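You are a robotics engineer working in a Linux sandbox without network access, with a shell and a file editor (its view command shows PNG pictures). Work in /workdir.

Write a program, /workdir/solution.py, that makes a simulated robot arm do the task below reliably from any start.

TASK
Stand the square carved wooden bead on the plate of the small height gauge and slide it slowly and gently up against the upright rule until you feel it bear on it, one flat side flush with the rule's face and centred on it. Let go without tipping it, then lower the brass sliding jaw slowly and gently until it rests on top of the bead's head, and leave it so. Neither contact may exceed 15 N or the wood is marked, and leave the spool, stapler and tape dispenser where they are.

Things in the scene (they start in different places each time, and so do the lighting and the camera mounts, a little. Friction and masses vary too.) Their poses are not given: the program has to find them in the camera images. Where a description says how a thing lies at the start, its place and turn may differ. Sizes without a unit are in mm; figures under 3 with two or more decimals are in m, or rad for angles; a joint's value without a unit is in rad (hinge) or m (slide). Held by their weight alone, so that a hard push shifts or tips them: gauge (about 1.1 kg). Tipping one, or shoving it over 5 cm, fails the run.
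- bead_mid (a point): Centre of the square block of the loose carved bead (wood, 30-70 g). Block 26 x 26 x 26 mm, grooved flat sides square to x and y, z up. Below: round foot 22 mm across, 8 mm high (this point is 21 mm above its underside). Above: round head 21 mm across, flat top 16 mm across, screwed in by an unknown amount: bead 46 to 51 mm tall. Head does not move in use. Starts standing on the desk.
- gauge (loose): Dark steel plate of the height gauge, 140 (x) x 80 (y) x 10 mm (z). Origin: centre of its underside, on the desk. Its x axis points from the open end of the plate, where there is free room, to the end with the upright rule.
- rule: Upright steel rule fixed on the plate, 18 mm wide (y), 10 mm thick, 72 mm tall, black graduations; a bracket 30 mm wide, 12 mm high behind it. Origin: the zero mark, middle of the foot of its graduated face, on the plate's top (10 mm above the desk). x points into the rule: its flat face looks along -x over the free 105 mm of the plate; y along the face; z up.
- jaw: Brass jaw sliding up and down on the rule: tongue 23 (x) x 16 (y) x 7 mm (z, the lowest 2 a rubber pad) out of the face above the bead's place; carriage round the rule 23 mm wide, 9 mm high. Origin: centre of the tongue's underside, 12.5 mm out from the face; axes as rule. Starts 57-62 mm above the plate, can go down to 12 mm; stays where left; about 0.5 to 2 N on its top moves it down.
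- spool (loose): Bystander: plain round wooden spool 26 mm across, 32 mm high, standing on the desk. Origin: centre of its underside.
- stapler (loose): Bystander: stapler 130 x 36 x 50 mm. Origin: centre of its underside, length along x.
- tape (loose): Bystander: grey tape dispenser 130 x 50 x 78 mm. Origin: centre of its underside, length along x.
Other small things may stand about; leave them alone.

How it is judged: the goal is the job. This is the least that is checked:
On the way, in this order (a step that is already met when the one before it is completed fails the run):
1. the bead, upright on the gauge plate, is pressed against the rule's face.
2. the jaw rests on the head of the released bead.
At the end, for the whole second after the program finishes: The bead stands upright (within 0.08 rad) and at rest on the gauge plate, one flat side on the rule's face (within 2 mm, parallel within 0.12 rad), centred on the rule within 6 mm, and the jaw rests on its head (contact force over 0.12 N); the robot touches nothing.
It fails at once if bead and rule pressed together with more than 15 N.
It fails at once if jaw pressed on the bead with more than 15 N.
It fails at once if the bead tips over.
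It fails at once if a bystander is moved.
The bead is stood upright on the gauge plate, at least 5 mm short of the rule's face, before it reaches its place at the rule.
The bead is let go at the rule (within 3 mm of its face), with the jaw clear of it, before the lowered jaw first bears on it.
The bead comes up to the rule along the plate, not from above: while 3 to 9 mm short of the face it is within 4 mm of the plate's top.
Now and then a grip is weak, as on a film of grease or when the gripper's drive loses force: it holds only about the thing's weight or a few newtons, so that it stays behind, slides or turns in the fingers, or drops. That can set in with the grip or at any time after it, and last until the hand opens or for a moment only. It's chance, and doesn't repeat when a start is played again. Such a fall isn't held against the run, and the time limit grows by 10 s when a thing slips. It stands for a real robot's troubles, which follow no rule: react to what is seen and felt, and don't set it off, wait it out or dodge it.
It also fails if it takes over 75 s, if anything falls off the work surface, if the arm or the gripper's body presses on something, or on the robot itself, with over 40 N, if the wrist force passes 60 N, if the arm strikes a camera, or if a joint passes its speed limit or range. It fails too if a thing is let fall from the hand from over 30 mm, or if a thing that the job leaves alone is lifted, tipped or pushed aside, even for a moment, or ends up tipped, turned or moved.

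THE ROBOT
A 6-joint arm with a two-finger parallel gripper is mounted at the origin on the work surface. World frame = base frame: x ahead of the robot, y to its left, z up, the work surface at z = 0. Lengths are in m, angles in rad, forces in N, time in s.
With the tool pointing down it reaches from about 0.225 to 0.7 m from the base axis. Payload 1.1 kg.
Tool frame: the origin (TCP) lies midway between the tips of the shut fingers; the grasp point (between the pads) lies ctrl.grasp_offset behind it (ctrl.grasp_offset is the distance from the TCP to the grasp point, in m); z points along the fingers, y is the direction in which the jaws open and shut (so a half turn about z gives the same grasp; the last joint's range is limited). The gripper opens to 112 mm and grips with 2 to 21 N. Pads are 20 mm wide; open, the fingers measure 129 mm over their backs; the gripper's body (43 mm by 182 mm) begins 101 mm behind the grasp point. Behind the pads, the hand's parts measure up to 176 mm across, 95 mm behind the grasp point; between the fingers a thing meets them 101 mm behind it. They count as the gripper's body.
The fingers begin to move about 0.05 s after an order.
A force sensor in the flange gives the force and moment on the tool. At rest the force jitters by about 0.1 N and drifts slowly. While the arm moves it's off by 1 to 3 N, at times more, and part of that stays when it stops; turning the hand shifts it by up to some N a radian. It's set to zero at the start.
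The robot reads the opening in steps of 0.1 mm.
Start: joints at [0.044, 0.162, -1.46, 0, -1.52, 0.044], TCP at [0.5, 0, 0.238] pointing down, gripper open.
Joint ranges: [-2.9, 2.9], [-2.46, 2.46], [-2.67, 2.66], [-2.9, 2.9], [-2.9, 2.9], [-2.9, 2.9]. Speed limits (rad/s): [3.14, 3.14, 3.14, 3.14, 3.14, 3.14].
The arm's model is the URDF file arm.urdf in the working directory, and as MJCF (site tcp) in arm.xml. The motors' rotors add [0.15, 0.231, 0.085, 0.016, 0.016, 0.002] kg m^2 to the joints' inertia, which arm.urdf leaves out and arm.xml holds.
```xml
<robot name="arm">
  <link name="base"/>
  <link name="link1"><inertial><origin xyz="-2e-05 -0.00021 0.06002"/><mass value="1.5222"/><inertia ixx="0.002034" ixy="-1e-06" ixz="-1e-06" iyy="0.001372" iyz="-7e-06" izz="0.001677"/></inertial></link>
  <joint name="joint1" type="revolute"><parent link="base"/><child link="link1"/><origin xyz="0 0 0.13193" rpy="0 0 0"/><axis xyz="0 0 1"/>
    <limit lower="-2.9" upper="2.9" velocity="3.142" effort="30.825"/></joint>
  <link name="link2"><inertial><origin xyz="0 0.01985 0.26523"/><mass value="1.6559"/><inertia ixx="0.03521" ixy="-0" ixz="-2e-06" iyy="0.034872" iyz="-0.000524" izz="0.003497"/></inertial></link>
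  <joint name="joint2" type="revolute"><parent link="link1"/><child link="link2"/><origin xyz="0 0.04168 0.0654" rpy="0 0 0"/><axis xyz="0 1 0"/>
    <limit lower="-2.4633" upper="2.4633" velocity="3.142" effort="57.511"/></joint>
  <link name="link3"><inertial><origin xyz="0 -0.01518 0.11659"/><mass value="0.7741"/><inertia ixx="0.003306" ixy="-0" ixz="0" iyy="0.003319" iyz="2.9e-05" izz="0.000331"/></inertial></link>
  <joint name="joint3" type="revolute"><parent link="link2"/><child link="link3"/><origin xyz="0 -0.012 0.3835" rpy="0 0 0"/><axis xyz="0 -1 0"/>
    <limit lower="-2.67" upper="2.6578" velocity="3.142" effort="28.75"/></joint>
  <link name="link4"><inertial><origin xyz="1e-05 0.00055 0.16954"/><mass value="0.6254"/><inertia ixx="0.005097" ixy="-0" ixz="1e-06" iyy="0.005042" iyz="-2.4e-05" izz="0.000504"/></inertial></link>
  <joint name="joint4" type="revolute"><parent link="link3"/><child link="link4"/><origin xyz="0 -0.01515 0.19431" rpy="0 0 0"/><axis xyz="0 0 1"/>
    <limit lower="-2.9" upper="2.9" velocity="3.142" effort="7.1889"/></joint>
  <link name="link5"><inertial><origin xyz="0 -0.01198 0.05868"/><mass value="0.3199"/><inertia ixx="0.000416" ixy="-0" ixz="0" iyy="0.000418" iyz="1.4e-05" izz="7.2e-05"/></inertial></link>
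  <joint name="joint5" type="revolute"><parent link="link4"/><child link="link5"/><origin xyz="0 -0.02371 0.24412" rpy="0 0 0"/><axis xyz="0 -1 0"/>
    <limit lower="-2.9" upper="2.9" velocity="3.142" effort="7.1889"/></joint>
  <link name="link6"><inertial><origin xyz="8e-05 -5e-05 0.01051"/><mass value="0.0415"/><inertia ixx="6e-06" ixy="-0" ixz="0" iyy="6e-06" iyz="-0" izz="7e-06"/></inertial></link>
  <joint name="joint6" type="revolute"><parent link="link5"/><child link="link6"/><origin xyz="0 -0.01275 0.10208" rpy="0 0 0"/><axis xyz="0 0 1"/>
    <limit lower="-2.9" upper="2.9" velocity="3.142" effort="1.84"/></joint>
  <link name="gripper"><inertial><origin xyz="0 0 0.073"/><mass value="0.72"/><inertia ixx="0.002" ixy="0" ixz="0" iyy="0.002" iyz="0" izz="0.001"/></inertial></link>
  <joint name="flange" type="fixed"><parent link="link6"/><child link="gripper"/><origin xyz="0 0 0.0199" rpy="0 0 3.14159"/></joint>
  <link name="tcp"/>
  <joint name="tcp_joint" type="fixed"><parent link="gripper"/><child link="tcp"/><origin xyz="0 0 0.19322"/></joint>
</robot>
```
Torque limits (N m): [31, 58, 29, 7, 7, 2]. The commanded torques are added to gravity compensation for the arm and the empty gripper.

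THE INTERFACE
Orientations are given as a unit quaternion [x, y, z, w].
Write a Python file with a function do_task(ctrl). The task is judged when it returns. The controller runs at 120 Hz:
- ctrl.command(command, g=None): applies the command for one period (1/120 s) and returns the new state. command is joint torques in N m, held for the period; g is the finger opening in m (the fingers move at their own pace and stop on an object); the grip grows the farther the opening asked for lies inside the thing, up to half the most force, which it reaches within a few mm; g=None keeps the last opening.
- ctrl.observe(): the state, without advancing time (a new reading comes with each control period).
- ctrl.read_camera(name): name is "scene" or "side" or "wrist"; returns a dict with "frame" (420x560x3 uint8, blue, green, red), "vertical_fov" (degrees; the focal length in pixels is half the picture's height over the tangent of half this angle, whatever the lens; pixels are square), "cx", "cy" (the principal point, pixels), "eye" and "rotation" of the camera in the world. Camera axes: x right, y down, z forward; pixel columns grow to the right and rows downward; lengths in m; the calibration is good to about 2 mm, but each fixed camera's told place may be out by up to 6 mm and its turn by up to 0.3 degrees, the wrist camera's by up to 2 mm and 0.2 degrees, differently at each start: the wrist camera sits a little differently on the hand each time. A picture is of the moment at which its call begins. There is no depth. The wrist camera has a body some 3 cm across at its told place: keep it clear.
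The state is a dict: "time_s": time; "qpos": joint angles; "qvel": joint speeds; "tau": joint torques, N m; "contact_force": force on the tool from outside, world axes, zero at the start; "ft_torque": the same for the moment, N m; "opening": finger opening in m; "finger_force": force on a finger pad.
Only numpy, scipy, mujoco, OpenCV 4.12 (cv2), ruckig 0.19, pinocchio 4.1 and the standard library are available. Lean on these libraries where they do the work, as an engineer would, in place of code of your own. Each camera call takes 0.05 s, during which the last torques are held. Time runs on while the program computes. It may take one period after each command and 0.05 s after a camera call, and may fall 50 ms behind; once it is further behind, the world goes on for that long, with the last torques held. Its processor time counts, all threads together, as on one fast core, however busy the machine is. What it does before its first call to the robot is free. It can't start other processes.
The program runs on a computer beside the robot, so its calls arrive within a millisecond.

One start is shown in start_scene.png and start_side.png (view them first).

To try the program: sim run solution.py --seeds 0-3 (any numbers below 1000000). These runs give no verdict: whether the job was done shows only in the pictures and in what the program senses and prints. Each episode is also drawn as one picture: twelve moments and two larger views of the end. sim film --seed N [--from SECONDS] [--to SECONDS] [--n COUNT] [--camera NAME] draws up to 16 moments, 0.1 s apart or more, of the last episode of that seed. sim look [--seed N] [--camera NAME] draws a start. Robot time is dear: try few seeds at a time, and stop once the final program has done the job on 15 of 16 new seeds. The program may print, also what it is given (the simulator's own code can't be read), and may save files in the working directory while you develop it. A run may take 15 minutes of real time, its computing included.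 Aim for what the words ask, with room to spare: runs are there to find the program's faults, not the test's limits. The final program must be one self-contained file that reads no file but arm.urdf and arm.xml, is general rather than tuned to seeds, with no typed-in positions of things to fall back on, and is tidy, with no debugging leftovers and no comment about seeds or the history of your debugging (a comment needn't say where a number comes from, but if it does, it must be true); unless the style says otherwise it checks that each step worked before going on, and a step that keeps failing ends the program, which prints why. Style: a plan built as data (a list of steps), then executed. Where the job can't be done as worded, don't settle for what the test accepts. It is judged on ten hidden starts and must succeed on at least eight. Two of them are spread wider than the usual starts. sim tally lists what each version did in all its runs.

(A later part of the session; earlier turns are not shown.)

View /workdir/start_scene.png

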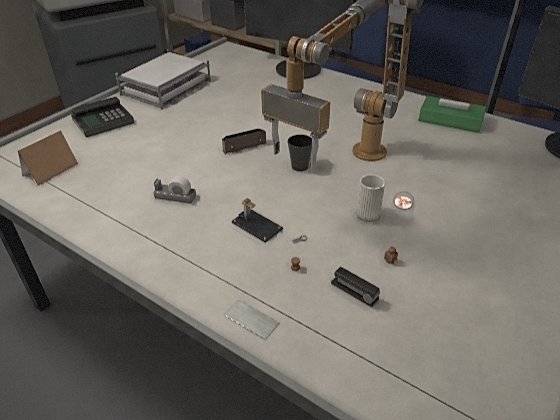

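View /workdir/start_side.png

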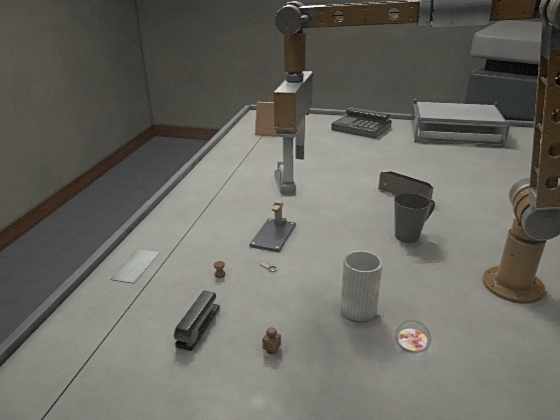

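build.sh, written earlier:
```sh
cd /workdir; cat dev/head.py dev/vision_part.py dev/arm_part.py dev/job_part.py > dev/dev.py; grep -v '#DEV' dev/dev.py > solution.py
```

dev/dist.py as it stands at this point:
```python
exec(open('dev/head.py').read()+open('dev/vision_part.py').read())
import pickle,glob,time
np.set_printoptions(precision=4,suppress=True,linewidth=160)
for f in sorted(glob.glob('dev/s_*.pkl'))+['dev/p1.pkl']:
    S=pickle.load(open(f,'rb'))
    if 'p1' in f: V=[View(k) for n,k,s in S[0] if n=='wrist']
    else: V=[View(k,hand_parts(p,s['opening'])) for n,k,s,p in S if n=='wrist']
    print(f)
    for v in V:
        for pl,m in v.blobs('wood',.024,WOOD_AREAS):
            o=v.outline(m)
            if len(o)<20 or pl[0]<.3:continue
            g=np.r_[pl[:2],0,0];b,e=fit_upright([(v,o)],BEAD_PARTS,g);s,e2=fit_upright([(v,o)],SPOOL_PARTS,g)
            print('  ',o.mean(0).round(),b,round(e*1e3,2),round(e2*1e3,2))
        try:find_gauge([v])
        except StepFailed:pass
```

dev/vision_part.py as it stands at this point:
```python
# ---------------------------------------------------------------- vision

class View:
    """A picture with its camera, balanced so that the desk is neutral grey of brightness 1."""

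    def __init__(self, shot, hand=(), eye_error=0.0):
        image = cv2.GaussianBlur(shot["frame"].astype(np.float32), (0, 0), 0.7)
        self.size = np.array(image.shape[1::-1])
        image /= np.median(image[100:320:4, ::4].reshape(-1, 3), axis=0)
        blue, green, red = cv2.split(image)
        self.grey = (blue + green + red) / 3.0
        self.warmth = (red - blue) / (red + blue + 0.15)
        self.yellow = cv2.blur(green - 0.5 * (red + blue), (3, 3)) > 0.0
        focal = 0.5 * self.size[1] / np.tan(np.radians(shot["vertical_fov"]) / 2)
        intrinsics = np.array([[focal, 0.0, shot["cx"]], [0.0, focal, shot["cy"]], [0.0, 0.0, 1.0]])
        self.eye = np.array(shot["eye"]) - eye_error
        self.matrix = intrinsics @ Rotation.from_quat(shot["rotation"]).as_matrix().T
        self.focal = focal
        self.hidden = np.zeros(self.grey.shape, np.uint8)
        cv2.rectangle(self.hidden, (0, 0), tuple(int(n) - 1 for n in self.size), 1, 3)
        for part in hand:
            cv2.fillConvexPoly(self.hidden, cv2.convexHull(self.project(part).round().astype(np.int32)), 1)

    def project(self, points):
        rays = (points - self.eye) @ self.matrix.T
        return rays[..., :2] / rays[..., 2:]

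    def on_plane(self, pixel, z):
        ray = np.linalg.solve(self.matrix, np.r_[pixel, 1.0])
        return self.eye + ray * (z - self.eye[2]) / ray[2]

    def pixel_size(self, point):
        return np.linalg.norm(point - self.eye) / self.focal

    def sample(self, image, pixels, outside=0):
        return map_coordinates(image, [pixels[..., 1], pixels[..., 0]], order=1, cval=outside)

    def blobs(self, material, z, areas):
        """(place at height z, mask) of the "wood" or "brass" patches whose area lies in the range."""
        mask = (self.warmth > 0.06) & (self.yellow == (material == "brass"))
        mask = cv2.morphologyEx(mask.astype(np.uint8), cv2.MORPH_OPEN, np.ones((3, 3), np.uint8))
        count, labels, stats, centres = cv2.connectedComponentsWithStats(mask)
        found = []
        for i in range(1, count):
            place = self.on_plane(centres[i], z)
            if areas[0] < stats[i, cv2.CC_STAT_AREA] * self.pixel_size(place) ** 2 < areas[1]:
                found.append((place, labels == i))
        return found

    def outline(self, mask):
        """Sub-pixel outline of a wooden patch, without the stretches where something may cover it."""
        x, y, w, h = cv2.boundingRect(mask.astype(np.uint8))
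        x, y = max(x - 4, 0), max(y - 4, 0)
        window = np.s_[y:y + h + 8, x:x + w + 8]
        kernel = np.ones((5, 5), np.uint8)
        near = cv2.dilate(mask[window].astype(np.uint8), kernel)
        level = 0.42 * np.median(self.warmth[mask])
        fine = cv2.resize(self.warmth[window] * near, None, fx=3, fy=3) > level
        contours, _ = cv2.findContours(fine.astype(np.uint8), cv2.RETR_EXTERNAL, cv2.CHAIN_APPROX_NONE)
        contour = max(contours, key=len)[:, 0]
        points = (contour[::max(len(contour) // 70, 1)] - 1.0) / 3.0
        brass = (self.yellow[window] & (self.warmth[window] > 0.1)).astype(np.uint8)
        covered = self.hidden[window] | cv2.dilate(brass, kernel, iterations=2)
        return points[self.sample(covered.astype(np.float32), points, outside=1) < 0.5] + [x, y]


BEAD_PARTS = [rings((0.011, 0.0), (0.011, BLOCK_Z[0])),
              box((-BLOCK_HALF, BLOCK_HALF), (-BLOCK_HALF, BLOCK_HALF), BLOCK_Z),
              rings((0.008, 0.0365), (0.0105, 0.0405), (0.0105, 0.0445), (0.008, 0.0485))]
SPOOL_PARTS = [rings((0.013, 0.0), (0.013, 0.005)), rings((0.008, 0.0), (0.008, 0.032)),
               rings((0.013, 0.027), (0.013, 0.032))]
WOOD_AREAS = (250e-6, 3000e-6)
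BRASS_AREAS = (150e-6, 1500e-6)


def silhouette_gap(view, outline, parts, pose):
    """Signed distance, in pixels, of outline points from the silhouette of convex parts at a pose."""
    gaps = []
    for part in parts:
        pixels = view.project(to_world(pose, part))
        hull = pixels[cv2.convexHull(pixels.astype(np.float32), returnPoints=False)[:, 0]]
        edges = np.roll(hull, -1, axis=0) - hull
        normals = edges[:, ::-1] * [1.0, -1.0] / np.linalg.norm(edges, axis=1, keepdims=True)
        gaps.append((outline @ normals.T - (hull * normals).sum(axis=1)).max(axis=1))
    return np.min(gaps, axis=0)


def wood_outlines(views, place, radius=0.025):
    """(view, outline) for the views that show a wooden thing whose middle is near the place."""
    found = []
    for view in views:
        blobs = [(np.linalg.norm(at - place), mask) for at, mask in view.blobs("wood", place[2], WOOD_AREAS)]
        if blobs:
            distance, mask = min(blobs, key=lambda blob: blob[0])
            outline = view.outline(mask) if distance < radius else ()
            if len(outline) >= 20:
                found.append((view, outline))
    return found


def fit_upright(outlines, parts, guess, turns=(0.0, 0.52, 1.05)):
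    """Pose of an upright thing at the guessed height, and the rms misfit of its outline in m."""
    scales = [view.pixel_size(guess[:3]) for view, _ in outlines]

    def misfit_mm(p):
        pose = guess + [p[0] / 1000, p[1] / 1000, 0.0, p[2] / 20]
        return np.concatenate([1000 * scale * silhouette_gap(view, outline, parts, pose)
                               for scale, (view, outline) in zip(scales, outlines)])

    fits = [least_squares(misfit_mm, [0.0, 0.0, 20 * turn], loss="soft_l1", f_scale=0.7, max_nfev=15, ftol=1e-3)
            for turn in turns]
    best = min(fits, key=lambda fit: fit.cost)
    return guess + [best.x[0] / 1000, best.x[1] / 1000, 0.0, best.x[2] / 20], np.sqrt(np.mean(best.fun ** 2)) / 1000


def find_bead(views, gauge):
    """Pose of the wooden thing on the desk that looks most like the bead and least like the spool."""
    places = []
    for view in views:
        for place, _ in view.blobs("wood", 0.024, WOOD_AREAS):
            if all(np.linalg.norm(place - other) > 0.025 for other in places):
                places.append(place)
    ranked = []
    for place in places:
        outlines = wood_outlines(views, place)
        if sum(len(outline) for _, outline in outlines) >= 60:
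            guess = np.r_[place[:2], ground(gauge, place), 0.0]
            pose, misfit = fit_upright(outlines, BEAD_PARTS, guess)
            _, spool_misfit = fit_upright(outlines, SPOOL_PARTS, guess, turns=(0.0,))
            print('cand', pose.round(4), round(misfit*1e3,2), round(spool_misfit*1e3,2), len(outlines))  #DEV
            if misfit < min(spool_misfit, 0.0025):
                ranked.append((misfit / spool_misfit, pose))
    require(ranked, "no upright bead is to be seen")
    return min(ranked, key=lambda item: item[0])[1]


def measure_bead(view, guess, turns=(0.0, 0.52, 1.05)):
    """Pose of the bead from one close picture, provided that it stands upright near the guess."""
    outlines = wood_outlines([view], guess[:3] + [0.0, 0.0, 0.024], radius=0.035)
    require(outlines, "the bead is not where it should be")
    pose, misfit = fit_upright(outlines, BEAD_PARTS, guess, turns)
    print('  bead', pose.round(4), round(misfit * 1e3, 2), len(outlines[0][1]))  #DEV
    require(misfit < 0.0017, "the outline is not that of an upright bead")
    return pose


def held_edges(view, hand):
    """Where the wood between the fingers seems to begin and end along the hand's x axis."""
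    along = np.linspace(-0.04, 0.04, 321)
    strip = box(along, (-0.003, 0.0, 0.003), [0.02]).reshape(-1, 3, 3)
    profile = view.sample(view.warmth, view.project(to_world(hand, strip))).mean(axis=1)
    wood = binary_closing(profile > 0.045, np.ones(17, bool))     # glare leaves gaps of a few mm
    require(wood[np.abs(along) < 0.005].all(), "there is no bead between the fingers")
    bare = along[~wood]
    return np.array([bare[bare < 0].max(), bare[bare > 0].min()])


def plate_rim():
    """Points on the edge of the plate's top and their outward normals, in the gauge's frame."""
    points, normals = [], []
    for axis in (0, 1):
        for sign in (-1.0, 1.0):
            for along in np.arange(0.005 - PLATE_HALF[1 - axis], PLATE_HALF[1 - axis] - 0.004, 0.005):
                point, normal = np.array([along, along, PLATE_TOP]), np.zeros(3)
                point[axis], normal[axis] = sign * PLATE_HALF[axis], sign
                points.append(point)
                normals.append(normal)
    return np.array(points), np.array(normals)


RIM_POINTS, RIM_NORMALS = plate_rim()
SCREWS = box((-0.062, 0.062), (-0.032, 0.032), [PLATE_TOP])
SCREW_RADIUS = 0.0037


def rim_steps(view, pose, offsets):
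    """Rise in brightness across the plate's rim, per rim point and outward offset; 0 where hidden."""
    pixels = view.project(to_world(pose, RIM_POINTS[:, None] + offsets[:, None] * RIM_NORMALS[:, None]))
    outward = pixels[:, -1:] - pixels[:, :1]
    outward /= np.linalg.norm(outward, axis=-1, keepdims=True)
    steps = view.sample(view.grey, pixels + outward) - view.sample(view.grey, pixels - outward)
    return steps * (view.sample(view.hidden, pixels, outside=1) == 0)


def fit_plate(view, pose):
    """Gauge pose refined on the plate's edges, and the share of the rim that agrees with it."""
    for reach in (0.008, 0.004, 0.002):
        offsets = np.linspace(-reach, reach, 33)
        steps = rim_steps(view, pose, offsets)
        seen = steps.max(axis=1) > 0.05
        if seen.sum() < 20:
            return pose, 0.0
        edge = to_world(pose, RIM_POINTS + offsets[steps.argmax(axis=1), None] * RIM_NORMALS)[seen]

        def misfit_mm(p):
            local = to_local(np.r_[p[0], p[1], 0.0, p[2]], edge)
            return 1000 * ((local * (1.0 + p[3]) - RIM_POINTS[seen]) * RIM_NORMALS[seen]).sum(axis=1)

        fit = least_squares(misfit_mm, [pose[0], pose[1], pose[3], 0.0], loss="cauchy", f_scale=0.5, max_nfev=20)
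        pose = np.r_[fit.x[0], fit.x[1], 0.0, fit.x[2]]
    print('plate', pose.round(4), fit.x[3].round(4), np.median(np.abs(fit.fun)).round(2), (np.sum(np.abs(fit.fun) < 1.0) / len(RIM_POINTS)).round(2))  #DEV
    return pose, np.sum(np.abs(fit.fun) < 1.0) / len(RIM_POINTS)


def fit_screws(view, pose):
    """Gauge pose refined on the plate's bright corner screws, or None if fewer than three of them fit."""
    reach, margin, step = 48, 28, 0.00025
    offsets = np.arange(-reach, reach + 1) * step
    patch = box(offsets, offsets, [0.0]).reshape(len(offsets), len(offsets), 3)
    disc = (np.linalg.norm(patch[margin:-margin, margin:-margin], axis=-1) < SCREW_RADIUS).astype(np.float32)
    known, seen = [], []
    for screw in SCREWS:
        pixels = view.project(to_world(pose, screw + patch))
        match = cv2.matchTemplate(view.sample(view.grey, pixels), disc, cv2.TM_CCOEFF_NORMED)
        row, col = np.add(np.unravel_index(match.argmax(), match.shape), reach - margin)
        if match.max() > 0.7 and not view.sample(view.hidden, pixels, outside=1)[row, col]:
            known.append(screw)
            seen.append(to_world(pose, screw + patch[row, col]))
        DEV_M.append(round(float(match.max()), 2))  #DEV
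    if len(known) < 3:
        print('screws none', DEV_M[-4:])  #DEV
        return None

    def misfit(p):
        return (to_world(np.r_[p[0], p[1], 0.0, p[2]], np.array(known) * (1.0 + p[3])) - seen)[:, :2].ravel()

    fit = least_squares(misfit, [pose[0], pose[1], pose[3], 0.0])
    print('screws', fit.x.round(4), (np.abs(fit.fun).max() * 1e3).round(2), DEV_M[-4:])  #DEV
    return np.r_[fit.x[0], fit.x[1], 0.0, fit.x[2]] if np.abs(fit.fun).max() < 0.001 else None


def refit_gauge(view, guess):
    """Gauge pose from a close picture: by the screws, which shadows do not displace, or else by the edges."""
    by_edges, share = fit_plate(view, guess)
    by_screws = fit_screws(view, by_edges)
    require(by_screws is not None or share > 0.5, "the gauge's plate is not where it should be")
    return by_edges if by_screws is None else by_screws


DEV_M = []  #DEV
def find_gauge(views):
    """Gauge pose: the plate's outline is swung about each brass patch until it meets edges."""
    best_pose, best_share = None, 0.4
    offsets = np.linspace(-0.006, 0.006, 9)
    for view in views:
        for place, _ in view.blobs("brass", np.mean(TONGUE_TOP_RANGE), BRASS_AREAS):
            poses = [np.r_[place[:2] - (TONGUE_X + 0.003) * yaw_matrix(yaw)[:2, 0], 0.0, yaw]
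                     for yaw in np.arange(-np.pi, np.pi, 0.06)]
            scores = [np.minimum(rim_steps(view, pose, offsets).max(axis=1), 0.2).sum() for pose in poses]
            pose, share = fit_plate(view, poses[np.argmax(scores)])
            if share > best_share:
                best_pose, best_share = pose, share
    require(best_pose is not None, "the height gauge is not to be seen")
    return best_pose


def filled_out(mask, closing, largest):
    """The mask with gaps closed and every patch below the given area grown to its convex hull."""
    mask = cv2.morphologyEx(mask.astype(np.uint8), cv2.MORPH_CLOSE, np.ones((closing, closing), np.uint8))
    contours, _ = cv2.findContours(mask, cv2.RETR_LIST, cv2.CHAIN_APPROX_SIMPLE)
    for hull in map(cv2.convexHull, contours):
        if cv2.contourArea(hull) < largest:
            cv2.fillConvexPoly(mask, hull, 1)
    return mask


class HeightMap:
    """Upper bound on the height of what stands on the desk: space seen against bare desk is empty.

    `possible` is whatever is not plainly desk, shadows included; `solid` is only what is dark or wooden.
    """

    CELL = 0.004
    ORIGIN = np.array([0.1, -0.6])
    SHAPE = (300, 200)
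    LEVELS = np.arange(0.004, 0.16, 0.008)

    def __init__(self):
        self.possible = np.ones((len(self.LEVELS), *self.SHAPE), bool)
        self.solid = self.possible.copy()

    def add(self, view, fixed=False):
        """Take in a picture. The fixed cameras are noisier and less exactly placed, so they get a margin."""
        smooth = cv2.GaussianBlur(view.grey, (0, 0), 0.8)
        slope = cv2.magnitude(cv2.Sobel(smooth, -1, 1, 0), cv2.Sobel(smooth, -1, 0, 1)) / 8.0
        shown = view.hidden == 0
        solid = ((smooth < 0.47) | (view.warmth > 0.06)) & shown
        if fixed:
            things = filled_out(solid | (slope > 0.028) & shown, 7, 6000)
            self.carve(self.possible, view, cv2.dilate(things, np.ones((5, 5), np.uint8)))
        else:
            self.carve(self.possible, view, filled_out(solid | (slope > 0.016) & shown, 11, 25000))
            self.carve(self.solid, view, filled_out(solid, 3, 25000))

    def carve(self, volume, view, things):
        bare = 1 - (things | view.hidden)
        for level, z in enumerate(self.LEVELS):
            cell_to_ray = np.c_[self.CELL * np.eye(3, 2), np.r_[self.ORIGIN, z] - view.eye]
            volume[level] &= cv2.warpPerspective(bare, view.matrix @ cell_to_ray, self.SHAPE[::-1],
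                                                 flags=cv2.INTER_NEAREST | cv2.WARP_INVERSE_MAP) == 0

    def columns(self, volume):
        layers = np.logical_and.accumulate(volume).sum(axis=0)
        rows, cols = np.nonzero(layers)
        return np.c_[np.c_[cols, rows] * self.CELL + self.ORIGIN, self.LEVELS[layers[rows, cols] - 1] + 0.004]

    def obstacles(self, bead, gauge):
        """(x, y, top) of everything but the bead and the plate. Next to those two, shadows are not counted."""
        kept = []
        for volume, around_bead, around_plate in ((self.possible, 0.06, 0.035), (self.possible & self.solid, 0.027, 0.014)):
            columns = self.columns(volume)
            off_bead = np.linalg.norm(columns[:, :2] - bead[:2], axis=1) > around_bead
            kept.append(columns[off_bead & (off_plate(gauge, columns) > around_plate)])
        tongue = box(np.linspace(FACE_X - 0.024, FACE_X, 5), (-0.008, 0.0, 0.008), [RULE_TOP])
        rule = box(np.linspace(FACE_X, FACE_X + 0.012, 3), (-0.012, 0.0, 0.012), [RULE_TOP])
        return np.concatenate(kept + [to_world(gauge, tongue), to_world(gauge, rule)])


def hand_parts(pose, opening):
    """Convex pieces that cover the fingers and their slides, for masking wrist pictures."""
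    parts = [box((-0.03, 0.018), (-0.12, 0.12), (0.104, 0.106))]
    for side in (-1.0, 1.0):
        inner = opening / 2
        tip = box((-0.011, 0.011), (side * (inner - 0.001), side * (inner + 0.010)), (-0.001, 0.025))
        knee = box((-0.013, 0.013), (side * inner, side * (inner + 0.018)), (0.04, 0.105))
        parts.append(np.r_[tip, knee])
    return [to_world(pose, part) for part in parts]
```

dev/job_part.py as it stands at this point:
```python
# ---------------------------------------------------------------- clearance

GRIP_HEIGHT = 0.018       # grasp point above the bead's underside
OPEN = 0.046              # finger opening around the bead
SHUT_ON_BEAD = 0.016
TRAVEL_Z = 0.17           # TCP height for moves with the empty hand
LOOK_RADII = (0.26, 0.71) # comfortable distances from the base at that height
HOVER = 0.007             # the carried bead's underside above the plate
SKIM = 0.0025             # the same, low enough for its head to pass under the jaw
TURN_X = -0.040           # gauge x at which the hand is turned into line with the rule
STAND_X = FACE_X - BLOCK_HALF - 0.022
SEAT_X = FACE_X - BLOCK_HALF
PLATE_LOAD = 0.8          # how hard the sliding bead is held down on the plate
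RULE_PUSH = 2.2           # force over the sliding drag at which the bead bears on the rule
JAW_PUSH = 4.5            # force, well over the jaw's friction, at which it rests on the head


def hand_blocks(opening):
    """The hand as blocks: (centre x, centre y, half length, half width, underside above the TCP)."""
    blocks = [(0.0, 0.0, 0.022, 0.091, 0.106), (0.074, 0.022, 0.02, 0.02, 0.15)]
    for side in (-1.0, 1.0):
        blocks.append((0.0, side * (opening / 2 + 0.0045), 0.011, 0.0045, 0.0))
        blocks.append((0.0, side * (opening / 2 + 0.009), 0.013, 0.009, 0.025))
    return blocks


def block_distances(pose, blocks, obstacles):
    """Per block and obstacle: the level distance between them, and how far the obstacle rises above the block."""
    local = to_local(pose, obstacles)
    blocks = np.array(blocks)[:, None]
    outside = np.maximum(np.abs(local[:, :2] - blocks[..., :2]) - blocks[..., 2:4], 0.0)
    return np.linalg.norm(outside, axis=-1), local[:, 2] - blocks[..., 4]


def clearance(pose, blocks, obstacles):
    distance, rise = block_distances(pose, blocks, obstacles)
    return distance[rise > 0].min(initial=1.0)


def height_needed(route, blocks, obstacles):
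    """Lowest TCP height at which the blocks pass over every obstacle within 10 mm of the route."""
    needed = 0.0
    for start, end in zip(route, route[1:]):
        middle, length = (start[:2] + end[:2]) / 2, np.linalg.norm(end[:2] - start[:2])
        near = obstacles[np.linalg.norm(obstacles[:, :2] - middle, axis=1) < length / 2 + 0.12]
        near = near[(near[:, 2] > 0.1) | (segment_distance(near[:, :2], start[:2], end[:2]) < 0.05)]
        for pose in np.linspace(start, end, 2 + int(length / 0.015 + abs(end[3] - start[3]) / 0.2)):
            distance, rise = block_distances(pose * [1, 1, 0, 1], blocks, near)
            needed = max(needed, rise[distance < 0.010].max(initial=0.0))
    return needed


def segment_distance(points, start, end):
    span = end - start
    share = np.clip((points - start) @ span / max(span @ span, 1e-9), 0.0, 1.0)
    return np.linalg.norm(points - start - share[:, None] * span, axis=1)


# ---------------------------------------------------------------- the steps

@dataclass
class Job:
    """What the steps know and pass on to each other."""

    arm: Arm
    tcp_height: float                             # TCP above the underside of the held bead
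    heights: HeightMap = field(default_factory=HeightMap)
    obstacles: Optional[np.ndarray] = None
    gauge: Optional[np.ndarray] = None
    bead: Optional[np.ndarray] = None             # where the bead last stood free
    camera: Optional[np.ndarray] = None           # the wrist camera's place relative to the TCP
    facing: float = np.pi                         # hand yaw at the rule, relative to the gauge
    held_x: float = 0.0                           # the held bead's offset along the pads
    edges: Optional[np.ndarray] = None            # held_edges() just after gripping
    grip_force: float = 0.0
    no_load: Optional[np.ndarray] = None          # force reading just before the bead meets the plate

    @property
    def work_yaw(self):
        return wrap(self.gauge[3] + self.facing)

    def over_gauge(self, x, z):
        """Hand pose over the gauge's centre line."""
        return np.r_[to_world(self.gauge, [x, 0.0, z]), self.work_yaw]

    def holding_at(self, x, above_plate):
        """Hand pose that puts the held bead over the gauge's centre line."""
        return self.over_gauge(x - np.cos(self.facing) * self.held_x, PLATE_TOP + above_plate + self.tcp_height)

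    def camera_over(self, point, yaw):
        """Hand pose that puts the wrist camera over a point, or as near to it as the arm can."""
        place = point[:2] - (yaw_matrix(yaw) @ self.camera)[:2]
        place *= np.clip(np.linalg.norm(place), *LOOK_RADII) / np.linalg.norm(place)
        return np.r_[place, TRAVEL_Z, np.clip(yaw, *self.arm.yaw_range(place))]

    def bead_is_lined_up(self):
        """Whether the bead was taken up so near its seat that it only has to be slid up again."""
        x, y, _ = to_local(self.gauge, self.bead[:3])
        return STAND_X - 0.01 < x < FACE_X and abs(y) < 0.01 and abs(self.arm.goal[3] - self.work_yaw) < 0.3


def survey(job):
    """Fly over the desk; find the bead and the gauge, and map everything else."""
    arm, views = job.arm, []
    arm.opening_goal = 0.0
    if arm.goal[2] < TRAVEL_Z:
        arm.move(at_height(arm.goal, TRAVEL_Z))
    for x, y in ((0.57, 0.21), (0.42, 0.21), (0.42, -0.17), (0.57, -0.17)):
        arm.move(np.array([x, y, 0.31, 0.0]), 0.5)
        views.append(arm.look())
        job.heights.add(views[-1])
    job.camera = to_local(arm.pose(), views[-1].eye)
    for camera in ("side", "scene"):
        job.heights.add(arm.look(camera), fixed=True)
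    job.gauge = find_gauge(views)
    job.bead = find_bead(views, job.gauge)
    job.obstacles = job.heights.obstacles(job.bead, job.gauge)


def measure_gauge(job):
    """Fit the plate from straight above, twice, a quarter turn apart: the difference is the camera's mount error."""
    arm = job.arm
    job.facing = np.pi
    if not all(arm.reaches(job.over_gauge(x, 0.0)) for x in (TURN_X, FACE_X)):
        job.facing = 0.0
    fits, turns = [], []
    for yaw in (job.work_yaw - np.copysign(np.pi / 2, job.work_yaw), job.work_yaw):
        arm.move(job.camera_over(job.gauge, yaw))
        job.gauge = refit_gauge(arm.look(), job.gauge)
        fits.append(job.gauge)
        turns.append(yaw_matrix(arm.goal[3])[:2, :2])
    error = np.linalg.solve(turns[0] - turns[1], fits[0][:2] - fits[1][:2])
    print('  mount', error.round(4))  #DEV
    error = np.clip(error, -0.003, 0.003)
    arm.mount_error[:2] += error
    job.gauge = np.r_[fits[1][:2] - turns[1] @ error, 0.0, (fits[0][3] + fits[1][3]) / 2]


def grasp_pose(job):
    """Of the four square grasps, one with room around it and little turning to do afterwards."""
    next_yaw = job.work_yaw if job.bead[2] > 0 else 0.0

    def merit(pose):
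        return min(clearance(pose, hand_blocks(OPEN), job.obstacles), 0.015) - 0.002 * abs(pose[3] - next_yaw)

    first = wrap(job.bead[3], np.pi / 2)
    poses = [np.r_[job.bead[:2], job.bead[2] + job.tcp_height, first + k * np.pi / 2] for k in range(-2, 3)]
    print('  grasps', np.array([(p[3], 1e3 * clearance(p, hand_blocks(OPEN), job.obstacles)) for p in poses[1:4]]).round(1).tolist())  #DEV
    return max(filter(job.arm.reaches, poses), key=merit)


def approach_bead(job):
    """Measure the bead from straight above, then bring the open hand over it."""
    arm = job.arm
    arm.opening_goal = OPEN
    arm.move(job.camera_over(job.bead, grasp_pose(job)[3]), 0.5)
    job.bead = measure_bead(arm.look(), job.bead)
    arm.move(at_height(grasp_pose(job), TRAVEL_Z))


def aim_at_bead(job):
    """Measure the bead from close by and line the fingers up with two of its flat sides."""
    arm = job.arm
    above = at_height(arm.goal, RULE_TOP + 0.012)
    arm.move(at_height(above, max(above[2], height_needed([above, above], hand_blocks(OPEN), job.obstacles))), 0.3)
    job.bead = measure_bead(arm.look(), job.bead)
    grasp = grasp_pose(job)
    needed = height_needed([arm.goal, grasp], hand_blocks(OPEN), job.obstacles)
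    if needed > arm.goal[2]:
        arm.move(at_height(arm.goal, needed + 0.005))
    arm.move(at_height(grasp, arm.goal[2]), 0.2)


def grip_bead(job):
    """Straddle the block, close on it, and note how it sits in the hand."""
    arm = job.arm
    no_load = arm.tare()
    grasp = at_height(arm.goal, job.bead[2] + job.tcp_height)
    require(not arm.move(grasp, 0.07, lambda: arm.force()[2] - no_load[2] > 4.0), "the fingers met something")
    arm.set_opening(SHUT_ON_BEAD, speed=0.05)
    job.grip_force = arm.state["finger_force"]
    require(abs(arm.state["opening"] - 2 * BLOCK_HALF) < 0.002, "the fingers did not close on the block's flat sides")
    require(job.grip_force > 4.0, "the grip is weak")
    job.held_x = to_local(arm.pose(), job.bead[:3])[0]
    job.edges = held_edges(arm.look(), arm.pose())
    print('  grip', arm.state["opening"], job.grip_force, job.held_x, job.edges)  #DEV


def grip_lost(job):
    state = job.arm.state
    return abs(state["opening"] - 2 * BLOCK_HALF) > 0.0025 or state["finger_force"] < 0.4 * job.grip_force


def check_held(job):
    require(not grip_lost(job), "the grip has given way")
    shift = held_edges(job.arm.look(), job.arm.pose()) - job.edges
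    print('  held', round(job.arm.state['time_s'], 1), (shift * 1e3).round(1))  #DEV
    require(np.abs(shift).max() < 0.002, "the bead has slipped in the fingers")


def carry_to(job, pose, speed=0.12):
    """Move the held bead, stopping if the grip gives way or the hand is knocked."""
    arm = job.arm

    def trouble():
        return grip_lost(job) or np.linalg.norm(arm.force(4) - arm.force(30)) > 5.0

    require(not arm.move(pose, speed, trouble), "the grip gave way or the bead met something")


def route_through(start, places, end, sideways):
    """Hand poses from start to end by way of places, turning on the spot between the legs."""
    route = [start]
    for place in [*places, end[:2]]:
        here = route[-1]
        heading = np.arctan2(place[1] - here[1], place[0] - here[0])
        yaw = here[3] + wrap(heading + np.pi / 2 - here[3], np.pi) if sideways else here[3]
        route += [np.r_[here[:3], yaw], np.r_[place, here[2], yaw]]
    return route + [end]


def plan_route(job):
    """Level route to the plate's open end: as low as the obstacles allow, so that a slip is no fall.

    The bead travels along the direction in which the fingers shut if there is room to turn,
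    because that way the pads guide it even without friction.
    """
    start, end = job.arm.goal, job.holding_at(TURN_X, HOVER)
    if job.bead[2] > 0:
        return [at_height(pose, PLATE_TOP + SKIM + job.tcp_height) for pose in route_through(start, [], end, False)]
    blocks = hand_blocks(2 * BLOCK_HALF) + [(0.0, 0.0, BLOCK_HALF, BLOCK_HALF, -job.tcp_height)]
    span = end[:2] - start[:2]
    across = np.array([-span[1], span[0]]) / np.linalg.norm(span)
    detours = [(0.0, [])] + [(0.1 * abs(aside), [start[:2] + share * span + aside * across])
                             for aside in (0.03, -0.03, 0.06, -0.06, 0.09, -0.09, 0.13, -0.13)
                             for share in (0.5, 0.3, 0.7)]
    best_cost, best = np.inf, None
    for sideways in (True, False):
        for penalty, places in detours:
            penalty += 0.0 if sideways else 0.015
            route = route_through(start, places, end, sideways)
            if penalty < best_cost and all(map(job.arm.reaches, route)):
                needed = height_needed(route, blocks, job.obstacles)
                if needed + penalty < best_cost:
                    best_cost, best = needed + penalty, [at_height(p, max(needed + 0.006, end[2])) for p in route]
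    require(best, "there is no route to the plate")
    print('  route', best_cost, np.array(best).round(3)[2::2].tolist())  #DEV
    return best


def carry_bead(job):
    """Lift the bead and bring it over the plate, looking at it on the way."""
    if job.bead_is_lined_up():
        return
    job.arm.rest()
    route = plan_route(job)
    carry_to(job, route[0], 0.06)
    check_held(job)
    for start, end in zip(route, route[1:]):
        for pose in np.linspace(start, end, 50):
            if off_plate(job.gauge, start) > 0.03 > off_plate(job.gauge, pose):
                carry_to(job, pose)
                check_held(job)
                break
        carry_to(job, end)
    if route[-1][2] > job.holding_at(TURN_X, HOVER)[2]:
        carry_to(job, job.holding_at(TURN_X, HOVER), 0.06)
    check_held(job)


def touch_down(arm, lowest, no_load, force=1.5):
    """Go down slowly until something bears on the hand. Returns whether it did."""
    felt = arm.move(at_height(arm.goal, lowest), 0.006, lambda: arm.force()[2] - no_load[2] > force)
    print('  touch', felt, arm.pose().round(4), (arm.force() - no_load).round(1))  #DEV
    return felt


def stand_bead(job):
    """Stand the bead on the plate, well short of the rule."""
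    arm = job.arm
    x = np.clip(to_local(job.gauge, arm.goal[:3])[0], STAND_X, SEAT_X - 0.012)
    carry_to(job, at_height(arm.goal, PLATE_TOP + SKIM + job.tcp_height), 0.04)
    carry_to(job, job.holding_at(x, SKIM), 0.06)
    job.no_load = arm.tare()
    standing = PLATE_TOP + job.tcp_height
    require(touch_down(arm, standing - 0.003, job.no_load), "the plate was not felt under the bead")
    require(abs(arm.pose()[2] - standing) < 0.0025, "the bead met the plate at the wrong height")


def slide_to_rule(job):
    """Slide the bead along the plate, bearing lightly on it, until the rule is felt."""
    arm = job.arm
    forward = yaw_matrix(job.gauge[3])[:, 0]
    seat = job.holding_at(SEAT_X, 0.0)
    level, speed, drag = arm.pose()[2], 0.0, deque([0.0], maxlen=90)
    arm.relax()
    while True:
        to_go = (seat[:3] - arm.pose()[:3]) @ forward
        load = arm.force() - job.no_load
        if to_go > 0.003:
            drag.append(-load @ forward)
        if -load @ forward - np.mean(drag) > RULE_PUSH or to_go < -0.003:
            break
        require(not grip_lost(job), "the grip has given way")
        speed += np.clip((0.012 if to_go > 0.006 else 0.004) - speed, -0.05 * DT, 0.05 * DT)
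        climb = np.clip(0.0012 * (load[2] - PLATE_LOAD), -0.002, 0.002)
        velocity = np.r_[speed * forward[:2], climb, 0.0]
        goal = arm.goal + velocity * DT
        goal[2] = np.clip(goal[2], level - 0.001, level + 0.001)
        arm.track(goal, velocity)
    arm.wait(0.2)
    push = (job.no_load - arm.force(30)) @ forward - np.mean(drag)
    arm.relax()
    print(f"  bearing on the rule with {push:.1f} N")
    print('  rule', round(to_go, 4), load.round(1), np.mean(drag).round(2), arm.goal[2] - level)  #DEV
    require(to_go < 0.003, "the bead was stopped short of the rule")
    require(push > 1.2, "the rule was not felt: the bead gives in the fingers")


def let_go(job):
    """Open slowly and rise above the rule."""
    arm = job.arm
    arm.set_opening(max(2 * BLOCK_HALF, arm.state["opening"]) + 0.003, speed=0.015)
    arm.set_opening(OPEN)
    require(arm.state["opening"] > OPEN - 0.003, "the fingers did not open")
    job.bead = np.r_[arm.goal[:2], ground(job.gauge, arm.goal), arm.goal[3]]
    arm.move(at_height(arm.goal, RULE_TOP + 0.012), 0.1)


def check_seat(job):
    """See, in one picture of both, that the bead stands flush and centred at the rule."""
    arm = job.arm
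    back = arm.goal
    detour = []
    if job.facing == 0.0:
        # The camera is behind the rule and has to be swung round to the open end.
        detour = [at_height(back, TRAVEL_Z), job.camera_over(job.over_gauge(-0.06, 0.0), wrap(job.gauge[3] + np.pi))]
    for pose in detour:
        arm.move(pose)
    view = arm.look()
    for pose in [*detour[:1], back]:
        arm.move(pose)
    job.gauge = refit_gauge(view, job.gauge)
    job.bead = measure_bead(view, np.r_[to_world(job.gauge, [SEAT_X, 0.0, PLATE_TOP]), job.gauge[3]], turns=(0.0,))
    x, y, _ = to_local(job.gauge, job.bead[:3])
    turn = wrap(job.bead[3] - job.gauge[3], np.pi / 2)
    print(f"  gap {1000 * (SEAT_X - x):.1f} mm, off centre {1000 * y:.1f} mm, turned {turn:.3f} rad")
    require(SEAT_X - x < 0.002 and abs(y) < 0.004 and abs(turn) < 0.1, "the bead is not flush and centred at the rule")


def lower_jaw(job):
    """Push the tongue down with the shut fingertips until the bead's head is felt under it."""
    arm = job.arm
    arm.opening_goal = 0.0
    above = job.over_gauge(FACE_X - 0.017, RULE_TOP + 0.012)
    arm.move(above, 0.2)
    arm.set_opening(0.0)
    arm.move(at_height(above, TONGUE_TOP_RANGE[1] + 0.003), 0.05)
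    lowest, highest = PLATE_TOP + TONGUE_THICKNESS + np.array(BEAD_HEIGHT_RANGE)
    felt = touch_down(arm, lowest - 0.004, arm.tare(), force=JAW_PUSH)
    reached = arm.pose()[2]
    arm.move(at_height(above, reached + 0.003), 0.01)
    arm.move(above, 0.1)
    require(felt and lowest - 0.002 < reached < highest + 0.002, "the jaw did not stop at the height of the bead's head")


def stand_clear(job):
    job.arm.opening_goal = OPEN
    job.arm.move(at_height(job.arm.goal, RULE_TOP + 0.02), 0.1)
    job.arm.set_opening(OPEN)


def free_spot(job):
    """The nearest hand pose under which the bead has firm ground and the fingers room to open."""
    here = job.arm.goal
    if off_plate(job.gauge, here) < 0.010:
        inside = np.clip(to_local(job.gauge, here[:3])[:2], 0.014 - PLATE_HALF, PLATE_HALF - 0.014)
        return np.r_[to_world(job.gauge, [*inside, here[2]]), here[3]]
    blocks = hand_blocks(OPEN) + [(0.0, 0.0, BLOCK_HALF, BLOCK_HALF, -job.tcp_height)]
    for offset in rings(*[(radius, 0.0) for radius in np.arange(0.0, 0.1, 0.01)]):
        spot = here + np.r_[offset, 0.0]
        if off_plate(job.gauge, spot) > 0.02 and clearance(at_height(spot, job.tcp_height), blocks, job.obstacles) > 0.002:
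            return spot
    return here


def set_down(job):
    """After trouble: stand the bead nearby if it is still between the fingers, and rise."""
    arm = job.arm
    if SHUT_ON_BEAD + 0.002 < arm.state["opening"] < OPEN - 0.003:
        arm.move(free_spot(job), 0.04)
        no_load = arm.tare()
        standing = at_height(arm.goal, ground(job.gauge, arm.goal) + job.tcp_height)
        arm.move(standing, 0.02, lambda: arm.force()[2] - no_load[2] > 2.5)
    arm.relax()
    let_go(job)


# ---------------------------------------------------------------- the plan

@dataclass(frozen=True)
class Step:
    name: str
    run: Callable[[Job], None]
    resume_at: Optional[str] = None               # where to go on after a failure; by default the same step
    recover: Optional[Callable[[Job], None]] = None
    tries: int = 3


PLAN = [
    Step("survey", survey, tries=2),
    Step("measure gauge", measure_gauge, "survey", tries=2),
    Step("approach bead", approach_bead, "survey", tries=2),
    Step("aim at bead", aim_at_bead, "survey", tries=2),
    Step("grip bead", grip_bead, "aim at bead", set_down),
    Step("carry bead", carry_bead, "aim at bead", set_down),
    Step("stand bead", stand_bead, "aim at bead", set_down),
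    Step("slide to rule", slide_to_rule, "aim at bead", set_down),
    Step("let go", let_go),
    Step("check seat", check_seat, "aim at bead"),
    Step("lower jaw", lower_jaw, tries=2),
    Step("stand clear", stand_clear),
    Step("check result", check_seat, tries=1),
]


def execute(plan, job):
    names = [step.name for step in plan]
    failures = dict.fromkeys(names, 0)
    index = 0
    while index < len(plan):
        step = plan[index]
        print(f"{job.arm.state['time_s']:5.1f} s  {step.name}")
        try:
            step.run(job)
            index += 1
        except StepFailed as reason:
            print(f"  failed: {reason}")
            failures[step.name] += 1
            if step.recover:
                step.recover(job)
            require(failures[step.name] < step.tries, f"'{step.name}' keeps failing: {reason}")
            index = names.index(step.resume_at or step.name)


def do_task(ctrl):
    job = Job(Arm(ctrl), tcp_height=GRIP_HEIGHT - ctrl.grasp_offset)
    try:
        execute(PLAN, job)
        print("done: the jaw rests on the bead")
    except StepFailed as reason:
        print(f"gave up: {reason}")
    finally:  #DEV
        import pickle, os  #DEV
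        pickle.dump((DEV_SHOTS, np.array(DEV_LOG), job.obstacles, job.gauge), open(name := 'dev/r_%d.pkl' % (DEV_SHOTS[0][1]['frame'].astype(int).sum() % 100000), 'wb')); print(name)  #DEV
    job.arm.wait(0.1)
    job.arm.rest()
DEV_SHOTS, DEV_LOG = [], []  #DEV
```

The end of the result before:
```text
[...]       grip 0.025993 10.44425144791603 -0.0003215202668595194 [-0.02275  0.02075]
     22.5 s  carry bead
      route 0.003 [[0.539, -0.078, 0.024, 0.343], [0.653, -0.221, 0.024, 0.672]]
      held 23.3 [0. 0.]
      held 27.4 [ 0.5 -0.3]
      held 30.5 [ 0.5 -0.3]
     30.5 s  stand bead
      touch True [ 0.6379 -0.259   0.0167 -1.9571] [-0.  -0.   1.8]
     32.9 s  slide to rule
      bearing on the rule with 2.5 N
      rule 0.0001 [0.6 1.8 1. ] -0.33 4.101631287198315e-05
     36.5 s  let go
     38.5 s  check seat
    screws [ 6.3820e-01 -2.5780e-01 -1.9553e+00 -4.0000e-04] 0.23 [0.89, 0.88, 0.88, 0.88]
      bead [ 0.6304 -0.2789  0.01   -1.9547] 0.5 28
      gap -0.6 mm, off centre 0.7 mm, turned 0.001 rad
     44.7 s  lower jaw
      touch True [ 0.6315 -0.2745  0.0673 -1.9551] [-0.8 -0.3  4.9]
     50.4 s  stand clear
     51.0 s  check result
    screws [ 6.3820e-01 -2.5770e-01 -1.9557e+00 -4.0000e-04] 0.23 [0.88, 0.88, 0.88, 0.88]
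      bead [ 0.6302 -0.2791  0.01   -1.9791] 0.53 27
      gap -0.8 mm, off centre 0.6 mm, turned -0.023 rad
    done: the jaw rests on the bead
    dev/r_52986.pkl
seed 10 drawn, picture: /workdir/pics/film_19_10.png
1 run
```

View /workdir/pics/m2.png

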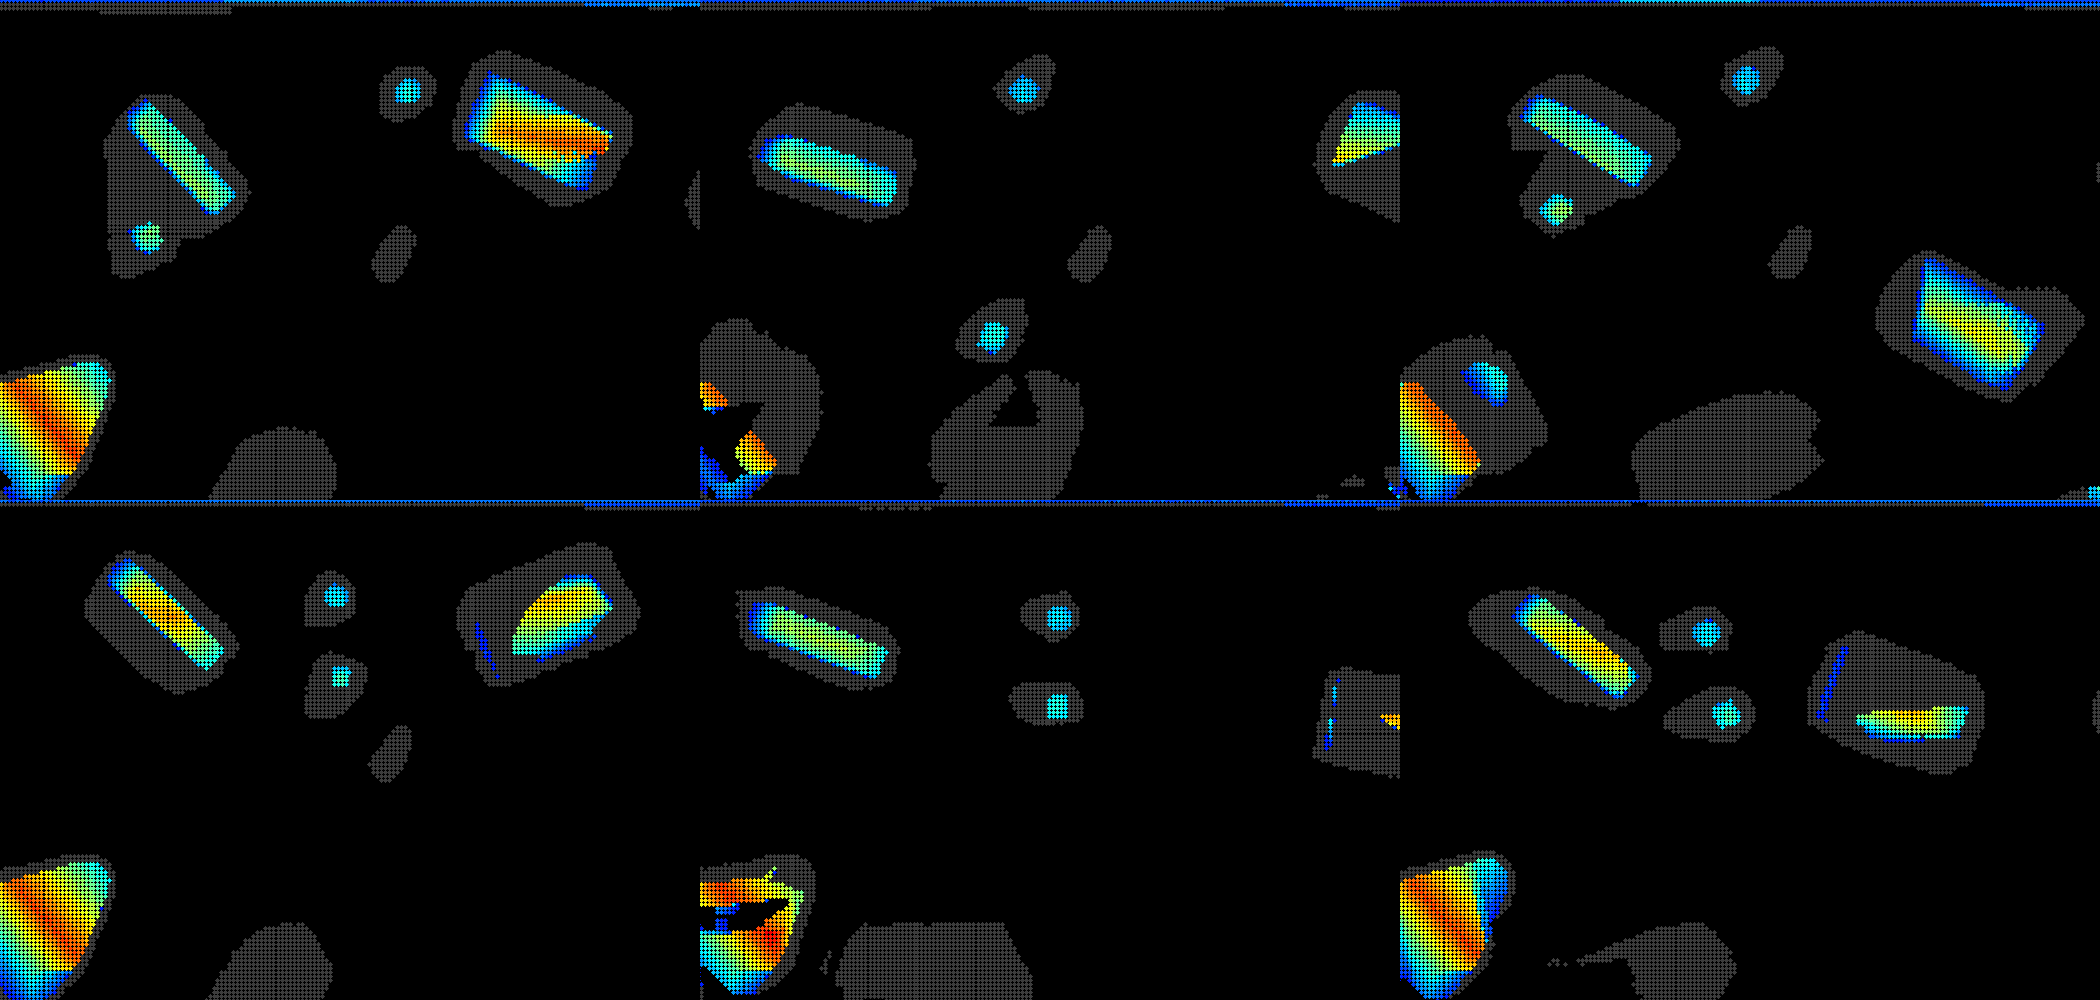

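```bash
cd /workdir; python - <<'E'
exec(open('dev/ed.py').read())
s=open('dev/vision_part.py').read()
s=between(s,"    def obstacles(","def hand_parts",'''    def obstacles(self, bead, gauge):
        """(x, y, top) of everything but the bead. Next to the bead and the plate, shadows are not counted."""
        kept = []
        for volume, around_bead, around_plate in ((self.possible, 0.06, 0.035),
                                                  (self.possible & self.solid, 0.027, 0.014)):
            columns = self.columns(volume)
            from_bead = np.linalg.norm(columns[:, :2] - bead[:2], axis=1)
            off_bead = (from_bead > around_bead) | ((from_bead > 0.04) & (columns[:, 2] > 0.11))
            kept.append(columns[off_bead & (off_plate(gauge, columns) > around_plate)])
        tongue = box(np.linspace(FACE_X - 0.024, FACE_X, 5), (-0.008, 0.0, 0.008), [RULE_TOP])
        rule = box(np.linspace(FACE_X, FACE_X + 0.012, 3), (-0.012, 0.0, 0.012), [RULE_TOP])
        return np.concatenate(kept + [to_world(gauge, part) for part in (RIM_POINTS, tongue, rule)])


''')
open('dev/vision_part.py','w').write(s)
s=open('dev/job_part.py').read()
s=rep(s,'''                needed = height_needed(route, blocks, job.obstacles)
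                if needed + penalty < best_cost:
                    best_cost, best = needed + penalty, [at_height(p, max(needed + 0.006, end[2])) for p in route]
''','''                extra = max(height_needed(route, blocks, job.obstacles) + 0.006 - end[2], 0.0)
                if extra + penalty < best_cost:
                    best_cost, best = extra + penalty, [at_height(pose, end[2] + extra) for pose in route]
''')
s=rep(s,"start) > 0.03 > off","start) > 0.04 > off")
open('dev/job_part.py','w').write(s)
E
sh dev/build.sh
(cat dev/dev.py dev/inject.py; echo "DELAY=3.0;HIDE=True") > dev/i1.py; sim run dev/i1.py --seeds 23 | grep -v '^    plate\|cand\|screws'
(cat dev/dev.py dev/inject.py; echo "DELAY=4.0;HIDE=True") > dev/i2.py; sim run dev/i2.py --seeds 12 | grep -v '^    plate\|cand\|screws'
```

```text
seed 23: ran (47.18 s, 0.29 s of it while the program computed)
  peaks (forces smoothed over 0.04 s; joint_speed as a share of its limit): {'wrist_N': 4.33, 'joint_speed': 0.56}
  printed:
      0.0 s  survey
      4.6 s  measure gauge
      mount [-0.001  -0.0003]
      7.2 s  approach bead
      grasps [[-1.1, 0.0], [0.5, 17.9], [2.1, 0.0]]
      bead [0.5647 0.3013 0.     0.4885] 0.36 81
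      grasps [[-1.1, 0.0], [0.5, 16.8], [2.1, 0.0]]
      9.3 s  aim at bead
      bead [0.5637 0.3007 0.     2.0678] 1.35 79
      grasps [[-1.1, 0.0], [0.5, 17.1], [2.1, 0.0]]
     10.3 s  grip bead
      grip 0.025993 10.453729927539825 -0.0002663901712365363 [-0.02125  0.02025]
     13.0 s  carry bead
      route 0.009 [[0.518, 0.164, 0.024, -0.325], [0.692, -0.054, 0.024, 0.675]]
      held 13.9 [0.3 0. ]
      INJECT 15.6833
      held 19.2 [11.8  5.5]
      failed: the bead has slipped in the fingers
     22.8 s  aim at bead
      bead [0.6405 0.0142 0.     2.255 ] 1.07 79
      grasps [[-0.9, 6.5], [0.7, 5.7], [2.3, 6.5]]
     24.3 s  grip bead
      grip 0.025993 10.499824583530426 -0.00023750871139122397 [-0.0235   0.01925]
     27.0 s  carry bead
      route 0.0 [[0.692, -0.054, 0.024, 0.647]]
      held 27.9 [0. 0.]
      held 31.1 [0.8 1. ]
     31.1 s  stand bead
      touch True [ 0.676  -0.0917  0.0167  1.1465] [ 0.  -0.7  1.8]
     33.5 s  slide to rule
      bearing on the rule with 2.4 N
      rule 0.0001 [1.5 2.1 0.8] 0.25 -6.6751669239861755e-06
     36.9 s  let go
     39.0 s  check seat
      bead [ 0.6671 -0.1126  0.01   -2.0041] 0.54 39
      gap -0.8 mm, off centre 1.2 mm, turned -0.008 rad
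     39.1 s  lower jaw
      touch True [ 0.6681 -0.1078  0.0663  1.1466] [-1.2 -0.3  4.9]
     45.0 s  stand clear
     45.6 s  check result
      bead [ 0.6674 -0.1122  0.01   -2.0094] 0.69 38
      gap -0.3 mm, off centre 1.2 mm, turned -0.013 rad
    done: the jaw rests on the bead
    dev/r_4595.pkl
seed 23 drawn, picture: /workdir/pics/film_20_23.png
1 run
seed 12: ran (39.78 s, 0.33 s of it while the program computed)
  peaks (forces smoothed over 0.04 s; joint_speed as a share of its limit): {'wrist_N': 3.81, 'joint_speed': 0.62}
  printed:
      0.0 s  survey
      4.6 s  measure gauge
      mount [0.0004 0.0006]
      7.4 s  approach bead
      grasps [[-1.1, 22.7], [0.4, 26.2], [2.0, 22.7]]
      bead [0.5848 0.1225 0.     2.0239] 0.39 78
      grasps [[-1.1, 23.5], [0.5, 28.0], [2.0, 23.5]]
      9.1 s  aim at bead
      bead [0.5843 0.1218 0.     2.0336] 0.55 82
      grasps [[-1.1, 24.1], [0.5, 28.6], [2.0, 24.1]]
     10.1 s  grip bead
      grip 0.025993 10.496923327445984 -0.00033692894827888186 [-0.02325  0.02025]
     12.8 s  carry bead
      route 0.0 [[0.609, -0.01, 0.024, 0.188]]
      held 13.7 [ 0.  -0.3]
      held 15.3 [ 0.5 -0.5]
      INJECT 16.55
      held 17.5 [5.  2.3]
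      failed: the bead has slipped in the fingers
     20.5 s  aim at bead
      bead [ 0.6099 -0.0105  0.01    2.7508] 0.37 72
      grasps [[-2.0, 37.0], [-0.4, 6.3], [1.2, 37.0]]
     21.0 s  grip bead
      grip 0.025993 10.499823242425919 -8.00080296295196e-05 [-0.02325  0.02025]
     23.5 s  carry bead
      held 24.0 [0.3 0. ]
      held 24.7 [0.3 0. ]
     24.7 s  stand bead
      touch True [ 0.5954 -0.0494  0.0166  1.2149] [ 0.3 -0.4  2. ]
     26.6 s  slide to rule
      bearing on the rule with 2.5 N
      rule -0.0001 [0.9 1.9 0.6] -0.11 1.5198880254724267e-05
     29.8 s  let go
     31.9 s  check seat
      bead [ 0.5884 -0.0695  0.01   -1.9196] 0.42 47
      gap -0.2 mm, off centre 0.6 mm, turned 0.005 rad
     32.1 s  lower jaw
      touch True [ 0.5894 -0.0654  0.0678  1.2169] [-0.1  0.7  4.7]
     37.6 s  stand clear
     38.2 s  check result
      bead [ 0.5884 -0.0692  0.01   -1.8807] 0.5 37
      gap 0.1 mm, off centre 0.5 mm, turned 0.044 rad
    done: the jaw rests on the bead
    dev/r_29050.pkl
seed 12 drawn, picture: /workdir/pics/film_21_12.png
1 run
```

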